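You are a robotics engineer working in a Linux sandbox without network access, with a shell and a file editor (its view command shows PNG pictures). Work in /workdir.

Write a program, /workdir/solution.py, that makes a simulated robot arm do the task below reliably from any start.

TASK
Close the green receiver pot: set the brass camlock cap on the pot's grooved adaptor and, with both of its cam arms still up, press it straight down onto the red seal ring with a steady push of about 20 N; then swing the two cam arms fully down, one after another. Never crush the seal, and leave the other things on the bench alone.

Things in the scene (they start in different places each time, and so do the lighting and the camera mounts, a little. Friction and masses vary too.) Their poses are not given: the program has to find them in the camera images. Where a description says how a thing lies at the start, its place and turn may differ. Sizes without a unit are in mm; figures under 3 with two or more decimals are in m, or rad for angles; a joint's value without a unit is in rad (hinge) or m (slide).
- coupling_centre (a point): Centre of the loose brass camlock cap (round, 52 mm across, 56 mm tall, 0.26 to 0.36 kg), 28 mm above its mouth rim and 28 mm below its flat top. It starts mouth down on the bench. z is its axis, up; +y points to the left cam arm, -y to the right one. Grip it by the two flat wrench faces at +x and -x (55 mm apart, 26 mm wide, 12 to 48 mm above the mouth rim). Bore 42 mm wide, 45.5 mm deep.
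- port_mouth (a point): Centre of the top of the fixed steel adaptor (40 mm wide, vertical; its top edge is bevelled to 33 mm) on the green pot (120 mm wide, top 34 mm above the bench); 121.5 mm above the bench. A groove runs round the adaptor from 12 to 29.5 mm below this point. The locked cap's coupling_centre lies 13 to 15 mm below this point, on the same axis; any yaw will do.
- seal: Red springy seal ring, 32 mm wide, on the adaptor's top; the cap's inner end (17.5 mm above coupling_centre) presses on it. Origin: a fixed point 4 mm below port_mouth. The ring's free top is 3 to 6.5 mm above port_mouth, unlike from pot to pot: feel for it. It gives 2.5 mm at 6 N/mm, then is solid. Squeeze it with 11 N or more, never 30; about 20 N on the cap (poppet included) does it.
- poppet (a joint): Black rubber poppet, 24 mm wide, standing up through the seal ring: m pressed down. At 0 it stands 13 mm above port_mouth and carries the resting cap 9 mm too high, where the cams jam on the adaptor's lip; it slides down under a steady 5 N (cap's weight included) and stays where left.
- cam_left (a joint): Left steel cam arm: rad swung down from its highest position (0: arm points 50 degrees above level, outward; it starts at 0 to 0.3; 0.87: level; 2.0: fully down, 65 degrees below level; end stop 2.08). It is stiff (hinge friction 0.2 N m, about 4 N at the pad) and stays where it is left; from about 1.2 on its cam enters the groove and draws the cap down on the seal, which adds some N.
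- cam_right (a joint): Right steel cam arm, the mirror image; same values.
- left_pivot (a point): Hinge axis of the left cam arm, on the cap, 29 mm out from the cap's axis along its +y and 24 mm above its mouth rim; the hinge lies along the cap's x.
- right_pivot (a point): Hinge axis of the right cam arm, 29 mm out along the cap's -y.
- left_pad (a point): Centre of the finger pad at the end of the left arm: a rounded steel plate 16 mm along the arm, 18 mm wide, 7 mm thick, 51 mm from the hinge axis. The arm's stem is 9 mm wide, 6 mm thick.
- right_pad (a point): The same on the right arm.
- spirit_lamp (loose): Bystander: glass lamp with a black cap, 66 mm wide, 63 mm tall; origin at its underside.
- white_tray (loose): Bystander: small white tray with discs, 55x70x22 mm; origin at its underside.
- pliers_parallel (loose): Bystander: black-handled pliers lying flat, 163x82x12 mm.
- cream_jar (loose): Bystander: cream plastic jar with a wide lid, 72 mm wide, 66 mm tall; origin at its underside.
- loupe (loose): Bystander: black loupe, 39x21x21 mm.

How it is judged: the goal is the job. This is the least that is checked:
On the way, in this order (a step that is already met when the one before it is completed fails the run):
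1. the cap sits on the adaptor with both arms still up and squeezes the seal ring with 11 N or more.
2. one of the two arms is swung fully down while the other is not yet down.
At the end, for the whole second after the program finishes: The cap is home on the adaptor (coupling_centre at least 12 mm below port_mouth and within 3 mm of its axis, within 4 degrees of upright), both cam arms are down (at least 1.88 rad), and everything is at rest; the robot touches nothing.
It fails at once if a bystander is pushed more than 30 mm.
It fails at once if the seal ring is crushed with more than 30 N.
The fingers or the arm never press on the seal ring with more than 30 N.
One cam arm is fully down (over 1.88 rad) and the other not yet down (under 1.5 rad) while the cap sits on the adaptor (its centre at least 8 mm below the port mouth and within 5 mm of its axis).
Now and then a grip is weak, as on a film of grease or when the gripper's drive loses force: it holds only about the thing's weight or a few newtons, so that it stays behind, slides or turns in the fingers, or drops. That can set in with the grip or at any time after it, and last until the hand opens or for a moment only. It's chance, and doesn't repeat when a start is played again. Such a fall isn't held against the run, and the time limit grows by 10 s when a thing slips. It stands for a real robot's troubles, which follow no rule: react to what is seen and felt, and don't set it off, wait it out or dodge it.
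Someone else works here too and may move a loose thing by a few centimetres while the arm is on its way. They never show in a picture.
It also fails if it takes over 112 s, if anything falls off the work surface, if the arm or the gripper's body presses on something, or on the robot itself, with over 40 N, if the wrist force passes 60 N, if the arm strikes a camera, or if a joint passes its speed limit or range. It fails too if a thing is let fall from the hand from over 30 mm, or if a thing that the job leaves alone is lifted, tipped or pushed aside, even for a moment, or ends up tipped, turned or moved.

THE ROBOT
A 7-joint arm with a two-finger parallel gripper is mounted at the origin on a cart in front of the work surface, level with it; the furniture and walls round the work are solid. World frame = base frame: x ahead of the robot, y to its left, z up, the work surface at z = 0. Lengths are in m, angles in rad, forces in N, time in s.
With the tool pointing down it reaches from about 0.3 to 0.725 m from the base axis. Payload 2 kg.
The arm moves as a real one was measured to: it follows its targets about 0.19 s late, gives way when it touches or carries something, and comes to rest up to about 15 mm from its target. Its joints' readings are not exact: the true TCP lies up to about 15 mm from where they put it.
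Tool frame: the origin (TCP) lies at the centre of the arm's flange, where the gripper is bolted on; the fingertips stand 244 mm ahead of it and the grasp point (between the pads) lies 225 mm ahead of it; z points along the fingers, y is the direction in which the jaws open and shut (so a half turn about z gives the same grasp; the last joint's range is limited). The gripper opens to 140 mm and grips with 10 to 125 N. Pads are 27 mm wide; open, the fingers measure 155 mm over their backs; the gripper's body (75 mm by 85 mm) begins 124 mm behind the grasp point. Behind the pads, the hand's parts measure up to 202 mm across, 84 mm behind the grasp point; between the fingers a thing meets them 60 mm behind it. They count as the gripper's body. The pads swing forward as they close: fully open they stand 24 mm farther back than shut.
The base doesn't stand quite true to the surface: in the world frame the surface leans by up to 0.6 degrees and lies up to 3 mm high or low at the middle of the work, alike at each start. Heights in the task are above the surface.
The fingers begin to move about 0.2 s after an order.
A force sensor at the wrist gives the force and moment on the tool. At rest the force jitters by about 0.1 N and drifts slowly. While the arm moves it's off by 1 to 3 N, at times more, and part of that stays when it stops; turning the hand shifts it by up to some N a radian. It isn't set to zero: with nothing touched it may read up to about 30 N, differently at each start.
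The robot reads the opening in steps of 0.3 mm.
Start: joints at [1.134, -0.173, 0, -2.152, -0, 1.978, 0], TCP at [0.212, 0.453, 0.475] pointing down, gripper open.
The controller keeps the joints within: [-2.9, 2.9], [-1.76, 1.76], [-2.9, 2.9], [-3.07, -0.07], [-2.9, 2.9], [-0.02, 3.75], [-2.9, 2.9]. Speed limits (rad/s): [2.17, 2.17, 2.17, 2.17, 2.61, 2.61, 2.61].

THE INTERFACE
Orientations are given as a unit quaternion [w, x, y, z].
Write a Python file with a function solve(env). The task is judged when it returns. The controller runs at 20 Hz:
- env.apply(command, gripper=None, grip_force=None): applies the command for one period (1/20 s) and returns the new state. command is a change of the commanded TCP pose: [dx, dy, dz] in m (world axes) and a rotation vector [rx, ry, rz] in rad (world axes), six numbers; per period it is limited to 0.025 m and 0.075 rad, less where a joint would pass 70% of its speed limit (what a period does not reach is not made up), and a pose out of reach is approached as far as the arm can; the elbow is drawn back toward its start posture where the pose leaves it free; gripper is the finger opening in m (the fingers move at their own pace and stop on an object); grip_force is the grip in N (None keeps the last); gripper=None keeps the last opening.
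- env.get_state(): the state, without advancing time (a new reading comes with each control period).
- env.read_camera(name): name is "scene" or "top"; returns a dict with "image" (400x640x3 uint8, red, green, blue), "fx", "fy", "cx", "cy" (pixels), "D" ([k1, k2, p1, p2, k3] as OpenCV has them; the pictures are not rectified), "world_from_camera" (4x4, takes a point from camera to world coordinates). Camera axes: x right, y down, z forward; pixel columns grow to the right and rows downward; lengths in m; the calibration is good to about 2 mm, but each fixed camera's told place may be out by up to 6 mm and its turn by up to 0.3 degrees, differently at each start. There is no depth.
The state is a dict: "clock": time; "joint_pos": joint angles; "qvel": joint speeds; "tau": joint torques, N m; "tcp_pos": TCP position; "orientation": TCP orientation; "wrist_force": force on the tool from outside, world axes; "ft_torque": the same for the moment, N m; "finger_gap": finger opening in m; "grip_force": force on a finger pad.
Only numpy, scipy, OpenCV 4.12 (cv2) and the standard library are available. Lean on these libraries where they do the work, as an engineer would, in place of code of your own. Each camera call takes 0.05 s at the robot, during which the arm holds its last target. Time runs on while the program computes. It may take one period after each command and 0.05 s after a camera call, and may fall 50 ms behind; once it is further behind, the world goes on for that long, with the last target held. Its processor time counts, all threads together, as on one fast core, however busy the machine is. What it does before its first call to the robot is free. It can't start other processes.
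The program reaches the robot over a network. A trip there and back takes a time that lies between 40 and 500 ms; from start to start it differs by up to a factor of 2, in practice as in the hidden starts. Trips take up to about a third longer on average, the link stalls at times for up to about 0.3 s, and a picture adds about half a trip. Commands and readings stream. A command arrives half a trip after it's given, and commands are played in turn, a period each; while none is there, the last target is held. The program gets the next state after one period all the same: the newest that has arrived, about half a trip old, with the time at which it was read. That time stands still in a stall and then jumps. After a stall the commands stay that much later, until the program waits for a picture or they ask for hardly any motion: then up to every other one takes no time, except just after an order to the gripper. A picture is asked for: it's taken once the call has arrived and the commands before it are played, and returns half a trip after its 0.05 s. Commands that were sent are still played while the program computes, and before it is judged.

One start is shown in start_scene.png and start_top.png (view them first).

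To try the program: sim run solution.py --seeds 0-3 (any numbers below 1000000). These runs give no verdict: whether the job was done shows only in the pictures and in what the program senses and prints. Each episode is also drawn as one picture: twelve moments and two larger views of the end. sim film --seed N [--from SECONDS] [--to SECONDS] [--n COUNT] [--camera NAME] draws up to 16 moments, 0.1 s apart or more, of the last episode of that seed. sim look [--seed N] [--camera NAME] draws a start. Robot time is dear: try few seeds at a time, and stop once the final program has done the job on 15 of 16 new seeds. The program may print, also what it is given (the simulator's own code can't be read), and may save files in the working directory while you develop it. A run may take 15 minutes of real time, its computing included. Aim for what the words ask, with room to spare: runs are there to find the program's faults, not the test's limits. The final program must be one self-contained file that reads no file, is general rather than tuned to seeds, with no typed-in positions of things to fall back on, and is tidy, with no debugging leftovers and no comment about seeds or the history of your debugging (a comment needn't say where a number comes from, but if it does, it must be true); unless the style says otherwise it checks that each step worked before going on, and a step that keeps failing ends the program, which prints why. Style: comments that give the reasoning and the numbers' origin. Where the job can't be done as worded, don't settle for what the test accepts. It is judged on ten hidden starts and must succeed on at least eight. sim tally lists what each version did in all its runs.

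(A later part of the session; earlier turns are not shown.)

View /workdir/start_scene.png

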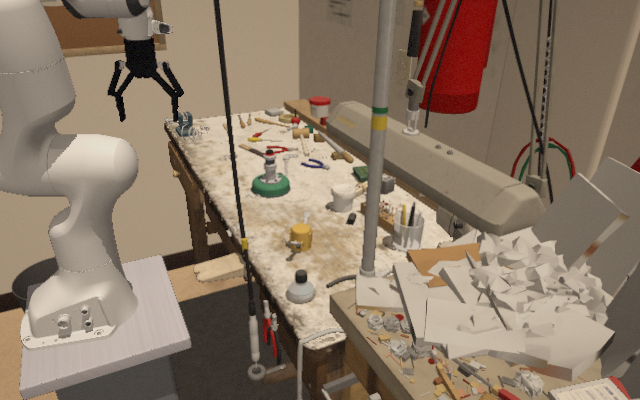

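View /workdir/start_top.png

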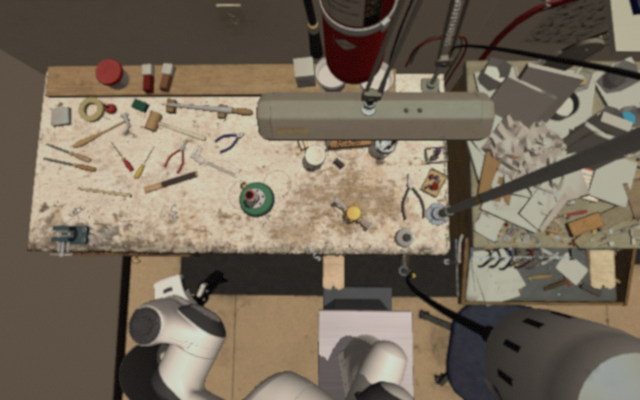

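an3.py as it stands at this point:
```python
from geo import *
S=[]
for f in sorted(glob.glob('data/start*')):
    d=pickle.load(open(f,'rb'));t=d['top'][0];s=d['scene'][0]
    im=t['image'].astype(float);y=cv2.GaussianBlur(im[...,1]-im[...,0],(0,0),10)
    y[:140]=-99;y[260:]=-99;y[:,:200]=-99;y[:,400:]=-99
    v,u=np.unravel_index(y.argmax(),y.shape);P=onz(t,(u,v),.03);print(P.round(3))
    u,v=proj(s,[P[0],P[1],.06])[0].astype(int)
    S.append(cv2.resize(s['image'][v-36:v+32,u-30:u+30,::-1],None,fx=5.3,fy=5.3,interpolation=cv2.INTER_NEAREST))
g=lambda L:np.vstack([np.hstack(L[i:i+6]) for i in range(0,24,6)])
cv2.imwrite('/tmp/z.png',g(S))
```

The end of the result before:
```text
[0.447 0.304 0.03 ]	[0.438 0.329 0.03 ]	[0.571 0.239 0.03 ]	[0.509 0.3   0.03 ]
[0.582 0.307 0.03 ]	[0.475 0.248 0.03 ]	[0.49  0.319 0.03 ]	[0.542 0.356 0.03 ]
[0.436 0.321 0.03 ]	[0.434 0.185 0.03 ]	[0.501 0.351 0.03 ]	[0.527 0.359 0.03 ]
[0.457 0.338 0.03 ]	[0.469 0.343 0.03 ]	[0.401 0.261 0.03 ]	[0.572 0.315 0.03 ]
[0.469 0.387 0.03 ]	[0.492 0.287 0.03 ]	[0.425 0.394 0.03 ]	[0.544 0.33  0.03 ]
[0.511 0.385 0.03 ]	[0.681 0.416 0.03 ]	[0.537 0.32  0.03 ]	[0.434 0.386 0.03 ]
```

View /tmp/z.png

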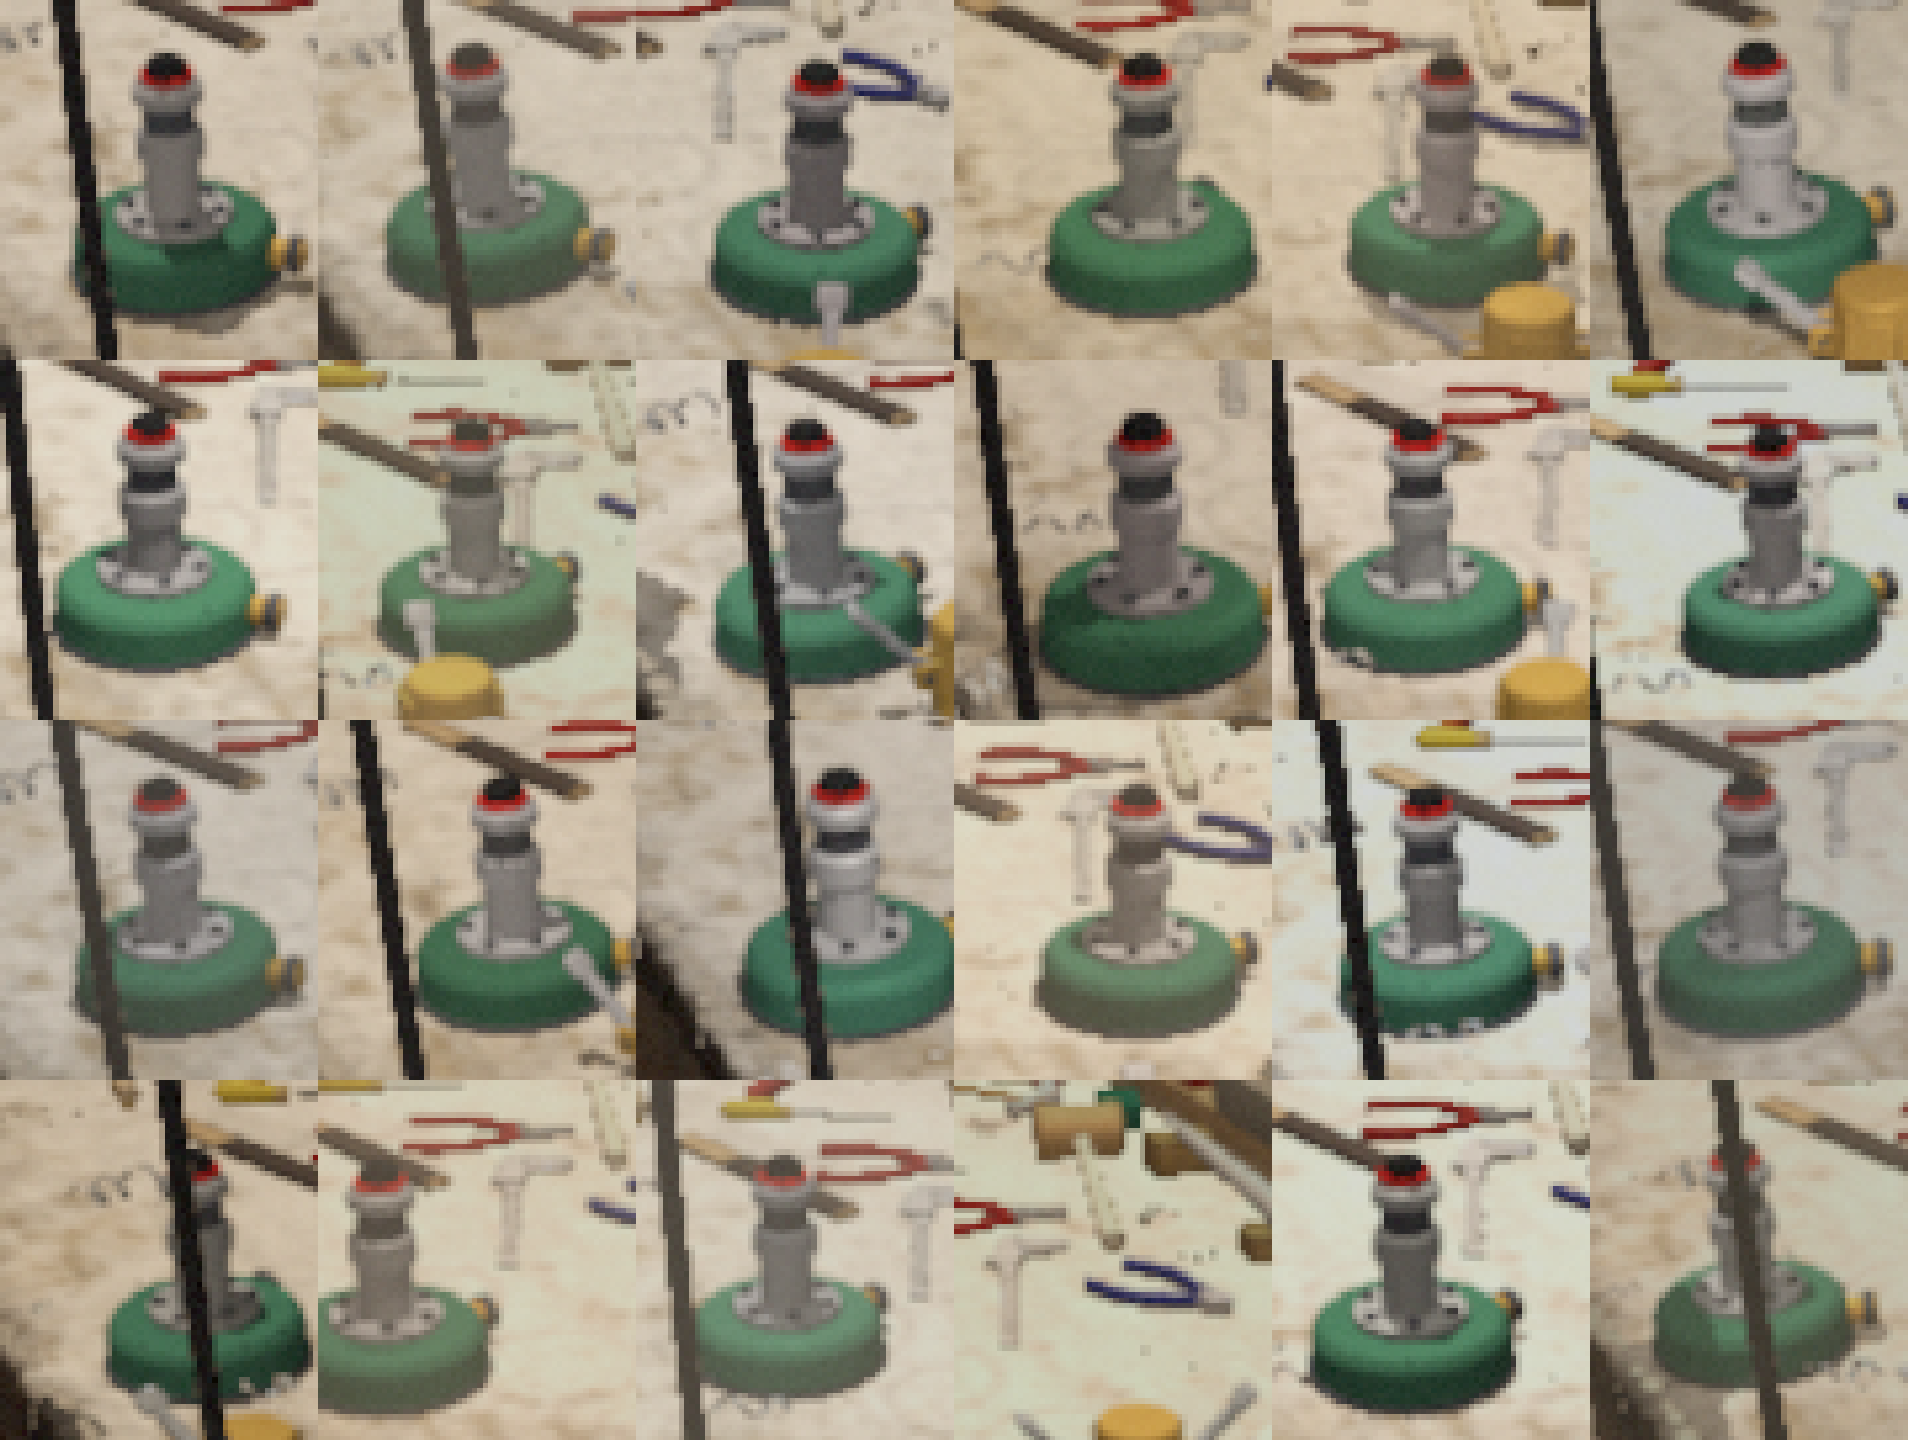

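```bash
cd /workdir; cat > part_a.py <<'E'
"""Close the receiver pot with its camlock cap.

1. Find the pot and the cap in both cameras.
2. Touch the cap's top with the shut fingers. The arm hides the work from the top camera and the
   scene camera alone cannot tell height from distance; the touch supplies the height.
3. Grip the wrench faces, carry the cap over and let it down the adaptor by feel.
4. Let go and press on its top with the shut fingers.
5. Swing each cam arm down to its end stop with the shut fingers.

Cameras and joint readings are each out by more than the adaptor's bevel can catch (4.5 mm), so
every sighting and touch goes into one Kalman filter that estimates those errors with the poses.
Units are m, rad, N and s. Sizes of things are the task's unless a comment says otherwise.
"""
import itertools

import cv2
import numpy as np
from scipy.ndimage import map_coordinates
from scipy.optimize import approx_fprime
from scipy.spatial.transform import Rotation

cv2.setNumThreads(1)  # the pictures are small, and the time of all threads is counted

DT = 0.05
UP = np.array([0.0, 0.0, 1.0])

TIP = 0.244            # flange to the shut fingertips; "the tip" is always this point
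PAD_HALF = 0.0135      # half the width of a finger pad
CAP_HEIGHT = 0.056
FLATS = 0.055          # across the wrench faces
PORT = 0.1215          # the adaptor's top above the bench
POPPET = 0.013         # the poppet's top above the adaptor's
BORE_DEPTH = 0.0455
PIVOT_OUT, PIVOT_UP = 0.029, 0.024   # a cam's hinge from the cap's axis and mouth rim
CAM_LEVEL, CAM_STOP = 0.87, 2.08     # cam angles: arm level, and at the end stop
CAM_LENGTH = 0.059     # hinge to the pad's far end: 51 mm and half of the 16 mm pad
CAM_HALF = 0.003       # half the stem's thickness


class Failure(Exception):
    """A step did not work; the text says why."""


# ---------------------------------------------------------------------------------- geometry

def heading(yaw):
    return np.array([np.cos(yaw), np.sin(yaw), 0.0])


def pointing_down(yaw):
    """The hand's orientation with the fingers down and tool x along the given heading."""
    return Rotation.from_euler("xz", [np.pi, yaw])


# The joint limits are a Franka Panda's. These are its published modified DH parameters
# (a, d, alpha in quarter turns), with the flange's 0.107 m in the last row.
DH = [(0, 0.333, 0), (0, 0, -1), (0, 0.316, 1), (0.0825, 0, 1),
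      (-0.0825, 0.384, -1), (0, 0, 1), (0.088, 0.107, 1)]


def hand_pose(joints):
    """The tip's position and the hand's rotation matrix."""
    pose = np.eye(4)
    for (a, d, quarter), c, s in zip(DH, np.cos(joints), np.sin(joints)):
        ca, sa = 1 - abs(quarter), quarter
        pose = pose @ np.array([[c, -s, 0, a], [s * ca, c * ca, -sa, -d * sa],
                                [s * sa, c * sa, ca, d * ca], [0, 0, 0, 1]])
    return pose[:3, 3] + TIP * pose[:3, 2], pose[:3, :3]


def box(xs, ys, zs):
    return np.array(list(itertools.product(xs, ys, zs)), float)


def turned(*profile):
    """Points on a convex solid of revolution, from (radius, height) pairs."""
    t = np.linspace(0, 2 * np.pi, 32, endpoint=False)
    return np.vstack([np.c_[r * np.cos(t), r * np.sin(t), np.full(t.size, z)] for r, z in profile])


# Shapes to look for, as lists of convex solids. The pot's shoulder, the cap's chamfer and hinge
# lugs and the fingers' thickness are not in the task; they were read from the pictures.
POT_SHAPE = [turned((0.060, 0.002), (0.060, 0.022), (0.056, 0.030), (0.048, 0.034))]
SEAL_TOP = PORT + 0.005
SEAL_SHAPE = [turned((0.016, -0.005), (0.016, 0))]
POPPET_SHAPE = [turned((0.012, 0), (0.012, PORT + POPPET - SEAL_TOP))]
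CAP_BODY = [turned((0.026, -0.028), (0.026, 0.025), (0.024, 0.028))]
CAP_SHAPE = CAP_BODY + [  # about the cap's centre, with the cam arms along x
    box((-0.013, 0.013), (-FLATS / 2, FLATS / 2), (-0.016, 0.020)),
    box((-0.035, 0.035), (-0.009, 0.009), (-0.010, 0.002))]


def finger_shape(gap):
    """The two fingers' last links in the tool's axes, about the tip."""
    back = 0.024 * (gap / 0.140) ** 2.4  # the pads swing on an arc, 24 mm back when fully open
    return [box((-PAD_HALF, PAD_HALF), (side * gap / 2, side * (gap / 2 + thick)),
                (-back - start, -back - 0.068))
            for side in (-1, 1) for thick, start in ((0.007, 0.0), (0.012, 0.033))]


# ------------------------------------------------------------------------------------ vision

class Picture:
    """One camera frame, with the colour maps that the things are found in."""

    def __init__(self, frame):
        self.K = np.array([[frame["fx"], 0, frame["cx"]], [0, frame["fy"], frame["cy"]], [0, 0, 1]])
        self.D = np.asarray(frame["D"], float)
        pose = np.asarray(frame["world_from_camera"], float)
        self.axes, self.eye = pose[:3, :3], pose[:3, 3]

        # Haze and tint differ from start to start. Scale each channel so that the darkest
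        # things are 0 and the bench, the brightest large surface, is 1.
        sample = frame["image"][::4, ::4].reshape(-1, 3)
        sample = sample[np.argsort(sample.sum(axis=1))]
        black = sample[:len(sample) // 200].mean(axis=0)
        white = np.median(sample[-len(sample) // 10:], axis=0)
        rgb = (frame["image"] - black.astype(np.float32)) / (white - black).astype(np.float32)
        r, g, b = self.rgb = cv2.split(rgb)
        self.brass = np.maximum((r + g) / 2 - 1.4 * b, 0)  # 1.4 puts the bench's stains near 0
        self.green = np.maximum(g - r, 0)
        self.red = np.maximum(r - g, 0)
        self.dark = np.clip(1 - cv2.max(cv2.max(r, g), b) / 0.4, 0, 1)  # shadows stay near 0

    def project(self, points):
        local = (np.atleast_2d(points) - self.eye) @ self.axes
        return cv2.projectPoints(local, np.zeros(3), np.zeros(3), self.K, self.D)[0][:, 0]

    def at_height(self, pixels, z):
        """Where the rays through the pixels meet the plane at height z."""
        flat = cv2.undistortPoints(np.asarray(pixels, float).reshape(-1, 1, 2), self.K, self.D)[:, 0]
        rays = np.c_[flat, np.ones(len(flat))] @ self.axes.T
        return self.eye + rays * ((z - self.eye[2]) / rays[:, 2:])

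    def black_zone(self):
        """Pixels on or beside something black, such as the fingers or the hanging cable."""
        return cv2.dilate(np.uint8(self.dark > 0.7), np.ones((5, 5), np.uint8)) > 0

    def strongest_disc(self, colour, radius, z):
        """The place within the arm's reach where a disc stands out most (top camera)."""
        size = self.K[0, 0] * radius / (self.eye[2] - z)
        inner, outer = (cv2.blur(colour, (n, n)) for n in (int(1.6 * size) | 1, int(4 * size) | 1))
        rows, columns = np.mgrid[0:colour.shape[0]:3, 0:colour.shape[1]:3].reshape(2, -1)
        places = self.at_height(np.c_[columns, rows], z)
        reach = np.hypot(places[:, 0], places[:, 1])
        within = (places[:, 0] > 0) & (reach > 0.3) & (reach < 0.725)
        return places[np.argmax((inner - outer)[rows, columns] * within)]

    def match(self, colour, origin, solids, reach, holes=(), ignore=None):
        """Slide a shape's outline over a colour map, up to `reach` pixels from `origin`.

        Returns the pixel of the shape's origin and the mean colour step across the outline,
        which is 0 if there is no peak. Only edges count, so a part that is hidden does not
        pull the result aside. Edges under the `ignore` mask are left out.
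        """
        fine = 6  # drawn this much finer than the picture, then averaged down
        outlines = [self.project(origin + solid) for solid in (*solids, *holes)]
        corner = np.floor(np.vstack(outlines).min(axis=0)).astype(int) - 4
        width, height = np.ceil(np.vstack(outlines).max(axis=0)).astype(int) + 5 - corner
        mask = np.zeros((height * fine, width * fine), np.float32)
        for i, outline in enumerate(outlines):
            hull = cv2.convexHull(np.int32(((outline - corner + 0.5) * fine - 0.5) * 16))
            cv2.fillConvexPoly(mask, hull, float(i < len(solids)), shift=4)
        template = edges(cv2.resize(mask, (width, height), interpolation=cv2.INTER_AREA))

        size = (width + 2 * reach, height + 2 * reach)
        middle = tuple(corner + (np.array([width, height]) - 1) / 2)
        window = edges(cv2.getRectSubPix(colour, size, middle))
        if ignore is not None:
            window[cv2.getRectSubPix(np.uint8(ignore), size, middle) > 0] = 0
        score = cv2.matchTemplate(window, template, cv2.TM_CCORR) / np.sum(template ** 2)
        _, step, _, (u, v) = cv2.minMaxLoc(score)
        if not (0 < u < 2 * reach and 0 < v < 2 * reach):
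            return None, 0.0
        # The vertex of a quadratic through the peak and its neighbours gives the fraction.
        du, dv = np.mgrid[-1:2, -1:2].reshape(2, -1)
        c = np.linalg.lstsq(np.c_[du * du, du * dv, dv * dv, du, dv, np.ones(9)],
                            score[v + dv, u + du], rcond=None)[0]
        fraction = np.linalg.lstsq([[2 * c[0], c[1]], [c[1], 2 * c[2]]], -c[3:5], rcond=None)[0]
        return self.project(origin)[0] + [u - reach, v - reach] + np.clip(fraction, -1, 1), step

    def cam_evidence(self, centre, yaws):
        """For each heading, how much a raised cam arm on that side of the cap shows.

        A steel arm is a line that is bluer than the bench on both sides of it. Where the
        bench is burnt out to white it is only darker; so are shadows, hence the lower weight.
        """
        r, g, b = (np.log(np.maximum(channel, 0) + 0.1) for channel in self.rgb)
        out = np.c_[np.cos(yaws), np.sin(yaws), 0 * yaws][:, None, None, None]
        rise = CAM_LEVEL - np.linspace(0, 0.3, 4)[:, None, None, None]
        along = np.linspace(0.018, CAM_LENGTH - 0.003, 10)[:, None, None]
        aside = np.array([0, -0.015, 0.015])[:, None]
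        points = (centre + out * (PIVOT_OUT + along * np.cos(rise)) + np.cross(UP, out) * aside
                  + UP * (PIVOT_UP - CAP_HEIGHT / 2 + along * np.sin(rise)))
        where = self.project(points.reshape(-1, 3)).T[::-1]

        def ridge(values):
            values = map_coordinates(values, where, order=1).reshape(points.shape[:-1])
            return (values[..., 0] - values[..., 1:].max(axis=-1)).mean(axis=-1)

        return (ridge(b - r) + 0.15 * np.maximum(ridge(-g), 0)).max(axis=1)


def edges(image):
    """The smoothed gradient, as two channels."""
    image = cv2.GaussianBlur(image, (0, 0), 0.6)
    return cv2.merge([cv2.Sobel(image, cv2.CV_32F, 1, 0), cv2.Sobel(image, cv2.CV_32F, 0, 1)])


E
cat > t_vis.py <<'E'
from part_a import *
import pickle,glob,time
np.set_printoptions(precision=1,suppress=True,linewidth=200)
S=[];T=[]
def draw(im,pic,o,solids,uv,col,c0,k):
    d=uv-pic.project(o)[0]
    m=np.zeros(im.shape[:2],np.uint8)
    for s in solids: cv2.fillConvexPoly(m,cv2.convexHull(np.int32((pic.project(o+s)+d-c0+.5)*k)),1)
    cv2.drawContours(im,cv2.findContours(m,0,1)[0],-1,col,1)
for f in sorted(glob.glob('data/start*')):
    d=pickle.load(open(f,'rb'));t0=time.process_time();t=Picture(d['top'][0]);s=Picture(d['scene'][0]);t1=time.process_time()
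    p=t.strongest_disc(t.green,.06,.03)*[1,1,0];uv,a=t.match(t.green,p,POT_SHAPE,10);p=t.at_height(uv,0)[0]
    uvr,b=t.match(t.red,p+UP*SEAL_TOP,SEAL_SHAPE,4,POPPET_SHAPE);pr=t.at_height(uvr,SEAL_TOP)[0]
    uvp,c=s.match(s.green,p,POT_SHAPE,14,ignore=s.black_zone());ps=s.at_height(uvp,0)[0]
    q=t.strongest_disc(t.brass,.026,.056)-UP*.028;uv,e=t.match(t.brass,q,CAP_BODY,6);q=t.at_height(uv,.028)[0]
    yaws=np.radians(np.arange(0,360,2.));ev=t.cam_evidence(q,yaws).reshape(2,-1);sc=ev.sum(0);i=sc.argmax();yaw=yaws[i]
    far=np.abs((np.arange(90)-i+45)%90-45)>10
    R=Rotation.from_euler('z',yaw);sh=[R.apply(x) for x in CAP_SHAPE]
    uv,e=t.match(t.brass,q,sh,4);q2=t.at_height(uv,.028)[0]
    uvs,g=s.match(s.brass,q,sh,14,ignore=s.black_zone());qs=s.at_height(uvs,.028)[0]
    print('%.3f %.3f'%(t1-t0,time.process_time()-t1),p[:2]*1e3,'ring',(pr-p)[:2]*1e3,'scene',(ps-p)[:2]*1e3,'cap',(q2-q)[:2]*1e3,(qs-q2)[:2]*1e3,'dd',((qs-q2)-(ps-p))[:2]*1e3,'steps %.2f %.2f %.2f %.2f %.2f'%(a,b,c,e,g),'yaw %3.0f %.2f %.2f | %.2f'%(np.degrees(yaw),*ev[:,i],sc[far].max()))
    c0=uv.astype(int)-30;im=cv2.resize(d['top'][0]['image'][c0[1]:c0[1]+60,c0[0]:c0[0]+60,::-1],None,fx=5,fy=5,interpolation=cv2.INTER_CUBIC)
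    for sg in(-1,1): cv2.circle(im,tuple(np.int32((t.project(q+sg*heading(yaw)*.066+UP*.03)[0]-c0+.5)*5)),2,(0,0,255),-1)
    draw(im,t,q,sh,uv,(255,0,0),c0,5);T.append(im)
    o=[]
    for P,shape,u in((q,sh,uvs),(p,POT_SHAPE,uvp)):
        c0=u.astype(int)-[30,20];im=cv2.resize(d['scene'][0]['image'][c0[1]:c0[1]+38,c0[0]:c0[0]+60,::-1],None,fx=5,fy=5,interpolation=cv2.INTER_CUBIC)
        draw(im,s,P,shape,u,(255,0,0),c0,5);o.append(im)
    S.append(np.vstack(o))
g=lambda L:np.vstack([np.hstack(L[i:i+6]) for i in range(0,24,6)])
cv2.imwrite('/tmp/z.png',g(S));cv2.imwrite('/tmp/z2.png',g(T))
s0=pickle.load(open(glob.glob('data/p2*')[0],'rb'))[0]
print(max(np.abs(hand_pose(s['joint_pos'])[0]-s['tcp_pos']-Rotation.from_quat(s['orientation'],scalar_first=True).apply([0,0,TIP])).max() for s in s0),hand_pose(s0[300]['joint_pos'])[1]*100,Rotation.from_quat(s0[300]['orientation'],scalar_first=True).as_matrix()*100)
E
python3 t_vis.py
```

View /tmp/z.png

View /tmp/z2.png

```text
0.013 0.023 [464.3 318.2] ring [ 0.1 -0.2] scene [-7.7 12.9] cap [-1.2  0.2] [-7.7  0.1] dd [ -0.1 -12.8] steps 0.15 0.27 0.10 0.11 0.20 yaw 126 0.16 0.21 | 0.08
0.010 0.019 [447.7 353.5] ring [ 0.7 -0.7] scene [ 1.9 14.7] cap [-0.7 -0.1] [-0.4  2.2] dd [ -2.3 -12.4] steps 0.16 0.30 0.14 0.11 0.11 yaw 114 0.20 0.26 | 0.10
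0.008 0.020 [591.7 255.7] ring [ 1.  -0.1] scene [-2.4  2. ] cap [-0.7 -0.3] [-5.7 -4.4] dd [-3.4 -6.4] steps 0.17 0.34 0.14 0.10 0.19 yaw  62 0.16 0.20 | 0.01
0.007 0.019 [527.1 319.5] ring [ 0.1 -0.4] scene [ 8.5 -1. ] cap [-1.1 -0.3] [  4.8 -13.5] dd [ -3.7 -12.5] steps 0.16 0.35 0.17 0.09 0.21 yaw  74 0.14 0.20 | 0.02
0.007 0.019 [601.  326.2] ring [ 0.2 -0.9] scene [ 1.1 14.3] cap [-2.6  0.4] [1.2 3.2] dd [  0.1 -11.1] steps 0.16 0.23 0.13 0.09 0.18 yaw 162 0.18 0.16 | 0.03
0.008 0.019 [487.6 271.8] ring [1.4 0.9] scene [ 6.8 10.7] cap [-0.6  1.3] [1.9 0.6] dd [ -4.9 -10.1] steps 0.17 0.28 0.14 0.12 0.22 yaw 144 0.15 0.19 | 0.05
0.007 0.019 [496.7 339.3] ring [-1. -1.] scene [ 1.6 17.4] cap [-1.8 -0.7] [1.5 5.8] dd [ -0.1 -11.5] steps 0.13 0.28 0.15 0.08 0.21 yaw  64 0.09 0.20 | 0.05
0.007 0.019 [556.3 391.4] ring [-0.5 -1. ] scene [-4.   3.9] cap [-0.5 -1.6] [-4.5 -6.2] dd [ -0.5 -10. ] steps 0.14 0.31 0.06 0.12 0.11 yaw  82 0.04 0.20 | 0.07
0.008 0.020 [451.  339.7] ring [ 0.7 -0.1] scene [-0.1  0.9] cap [-2.7 -0.8] [-0.5 -6.9] dd [-0.4 -7.8] steps 0.15 0.32 0.13 0.09 0.18 yaw 166 0.18 0.18 | 0.05
0.008 0.019 [450.6 200.7] ring [ 0.1 -0.2] scene [ 3.7 -6.3] cap [-0.6  0.8] [ -1.5 -15.1] dd [-5.1 -8.8] steps 0.13 0.25 0.16 0.10 0.23 yaw  70 0.17 0.20 | 0.03
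0.008 0.019 [505.5 377.8] ring [-0.2  0.3] scene [-1.1  5.4] cap [-1.3 -1. ] [-4.8 -4.3] dd [-3.7 -9.6] steps 0.15 0.34 0.16 0.12 0.22 yaw  62 0.16 0.16 | 0.06
0.007 0.019 [549.9 387.3] ring [-0.9 -1.6] scene [ -3.2 -14.4] cap [-1.6 -0.7] [ -4.8 -20.6] dd [-1.6 -6.3] steps 0.13 0.27 0.12 0.11 0.20 yaw  76 0.11 0.17 | 0.11
0.007 0.019 [468.2 361.8] ring [ 0. -0.] scene [0.1 1.6] cap [-2.1 -0.2] [ -3.1 -10.6] dd [ -3.3 -12.2] steps 0.16 0.31 0.10 0.11 0.11 yaw  42 0.16 0.18 | 0.03
0.007 0.019 [481.3 365.3] ring [0.7 0.3] scene [13.5  0.9] cap [-0.5 -1.2] [ 9.6 -7.1] dd [-3.9 -8.1] steps 0.13 0.32 0.13 0.09 0.22 yaw 132 0.17 0.19 | 0.08
0.008 0.020 [424.  277.5] ring [ 0.3 -0.9] scene [11.   3.1] cap [-1.6 -1.7] [10.7 -2.7] dd [-0.3 -5.9] steps 0.14 0.30 0.15 0.07 0.20 yaw  72 0.09 0.16 | 0.04
0.007 0.019 [600.6 321.2] ring [-0.1 -0.9] scene [-8.5  6.5] cap [-1.3  0.6] [-10.9  -5.7] dd [ -2.4 -12.2] steps 0.13 0.33 0.10 0.10 0.14 yaw  72 0.16 0.14 | 0.06
0.007 0.019 [477.4 423.3] ring [ 0.2 -0.8] scene [ -5.8 -11.2] cap [-1.  -0.3] [ -7.1 -22.3] dd [ -1.2 -11.1] steps 0.15 0.32 0.09 0.12 0.16 yaw 136 0.04 0.02 | 0.06
0.007 0.020 [498.1 313. ] ring [ 0.2 -0.3] scene [ 4.9 -1.6] cap [-0.3  1.1] [  0.9 -12.3] dd [ -4.  -10.7] steps 0.14 0.36 0.13 0.14 0.16 yaw  88 0.20 0.12 | 0.02
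0.008 0.019 [448.3 410.7] ring [ 0.3 -0.4] scene [ 3.4 -8. ] cap [ 0.  -1.8] [ -1.9 -15.6] dd [-5.4 -7.6] steps 0.11 0.29 0.13 0.09 0.12 yaw 116 0.17 0.17 | 0.09
0.007 0.019 [490.5 345.9] ring [-0.4  0.6] scene [ 0.7 12.6] cap [-1.6 -0.2] [-2.   1.8] dd [ -2.7 -10.8] steps 0.09 0.32 0.10 0.11 0.14 yaw   8 0.11 0.12 | 0.07
0.008 0.020 [512.7 417.1] ring [-0.3 -1.1] scene [ -1.9 -12.1] cap [-0.6 -0.2] [ -7.8 -17.3] dd [-5.9 -5.3] steps 0.15 0.31 0.10 0.11 0.10 yaw  58 0.20 0.23 | 0.08
0.008 0.019 [428.7 295.2] ring [ 0.6 -0.6] scene [12.5 16.3] cap [-2.6 -0.4] [14.1  8.2] dd [ 1.6 -8.1] steps 0.12 0.33 0.12 0.09 0.17 yaw 170 0.17 0.02 | 0.04
0.008 0.018 [528.6 344.5] ring [-0.3 -0.8] scene [ -6.  -11.5] cap [-1.7 -0.1] [ -8.6 -18.3] dd [-2.7 -6.9] steps 0.12 0.32 0.12 0.12 0.17 yaw  24 0.22 0.20 | 0.01
0.008 0.018 [428.8 415.6] ring [1.2 0.4] scene [9.5 4.1] cap [-1.5 -0.7] [ 6.8 -5.2] dd [-2.7 -9.4] steps 0.13 0.28 0.08 0.12 0.11 yaw  10 0.06 0.13 | 0.08
3.399996346212242e-05 [[  57.1   82.1   -1. ]
 [  82.1  -57.1   -1.4]
 [  -1.8   -0.  -100. ]] [[  57.1   82.1   -1. ]
 [  82.1  -57.1   -1.4]
 [  -1.8   -0.  -100. ]]
```

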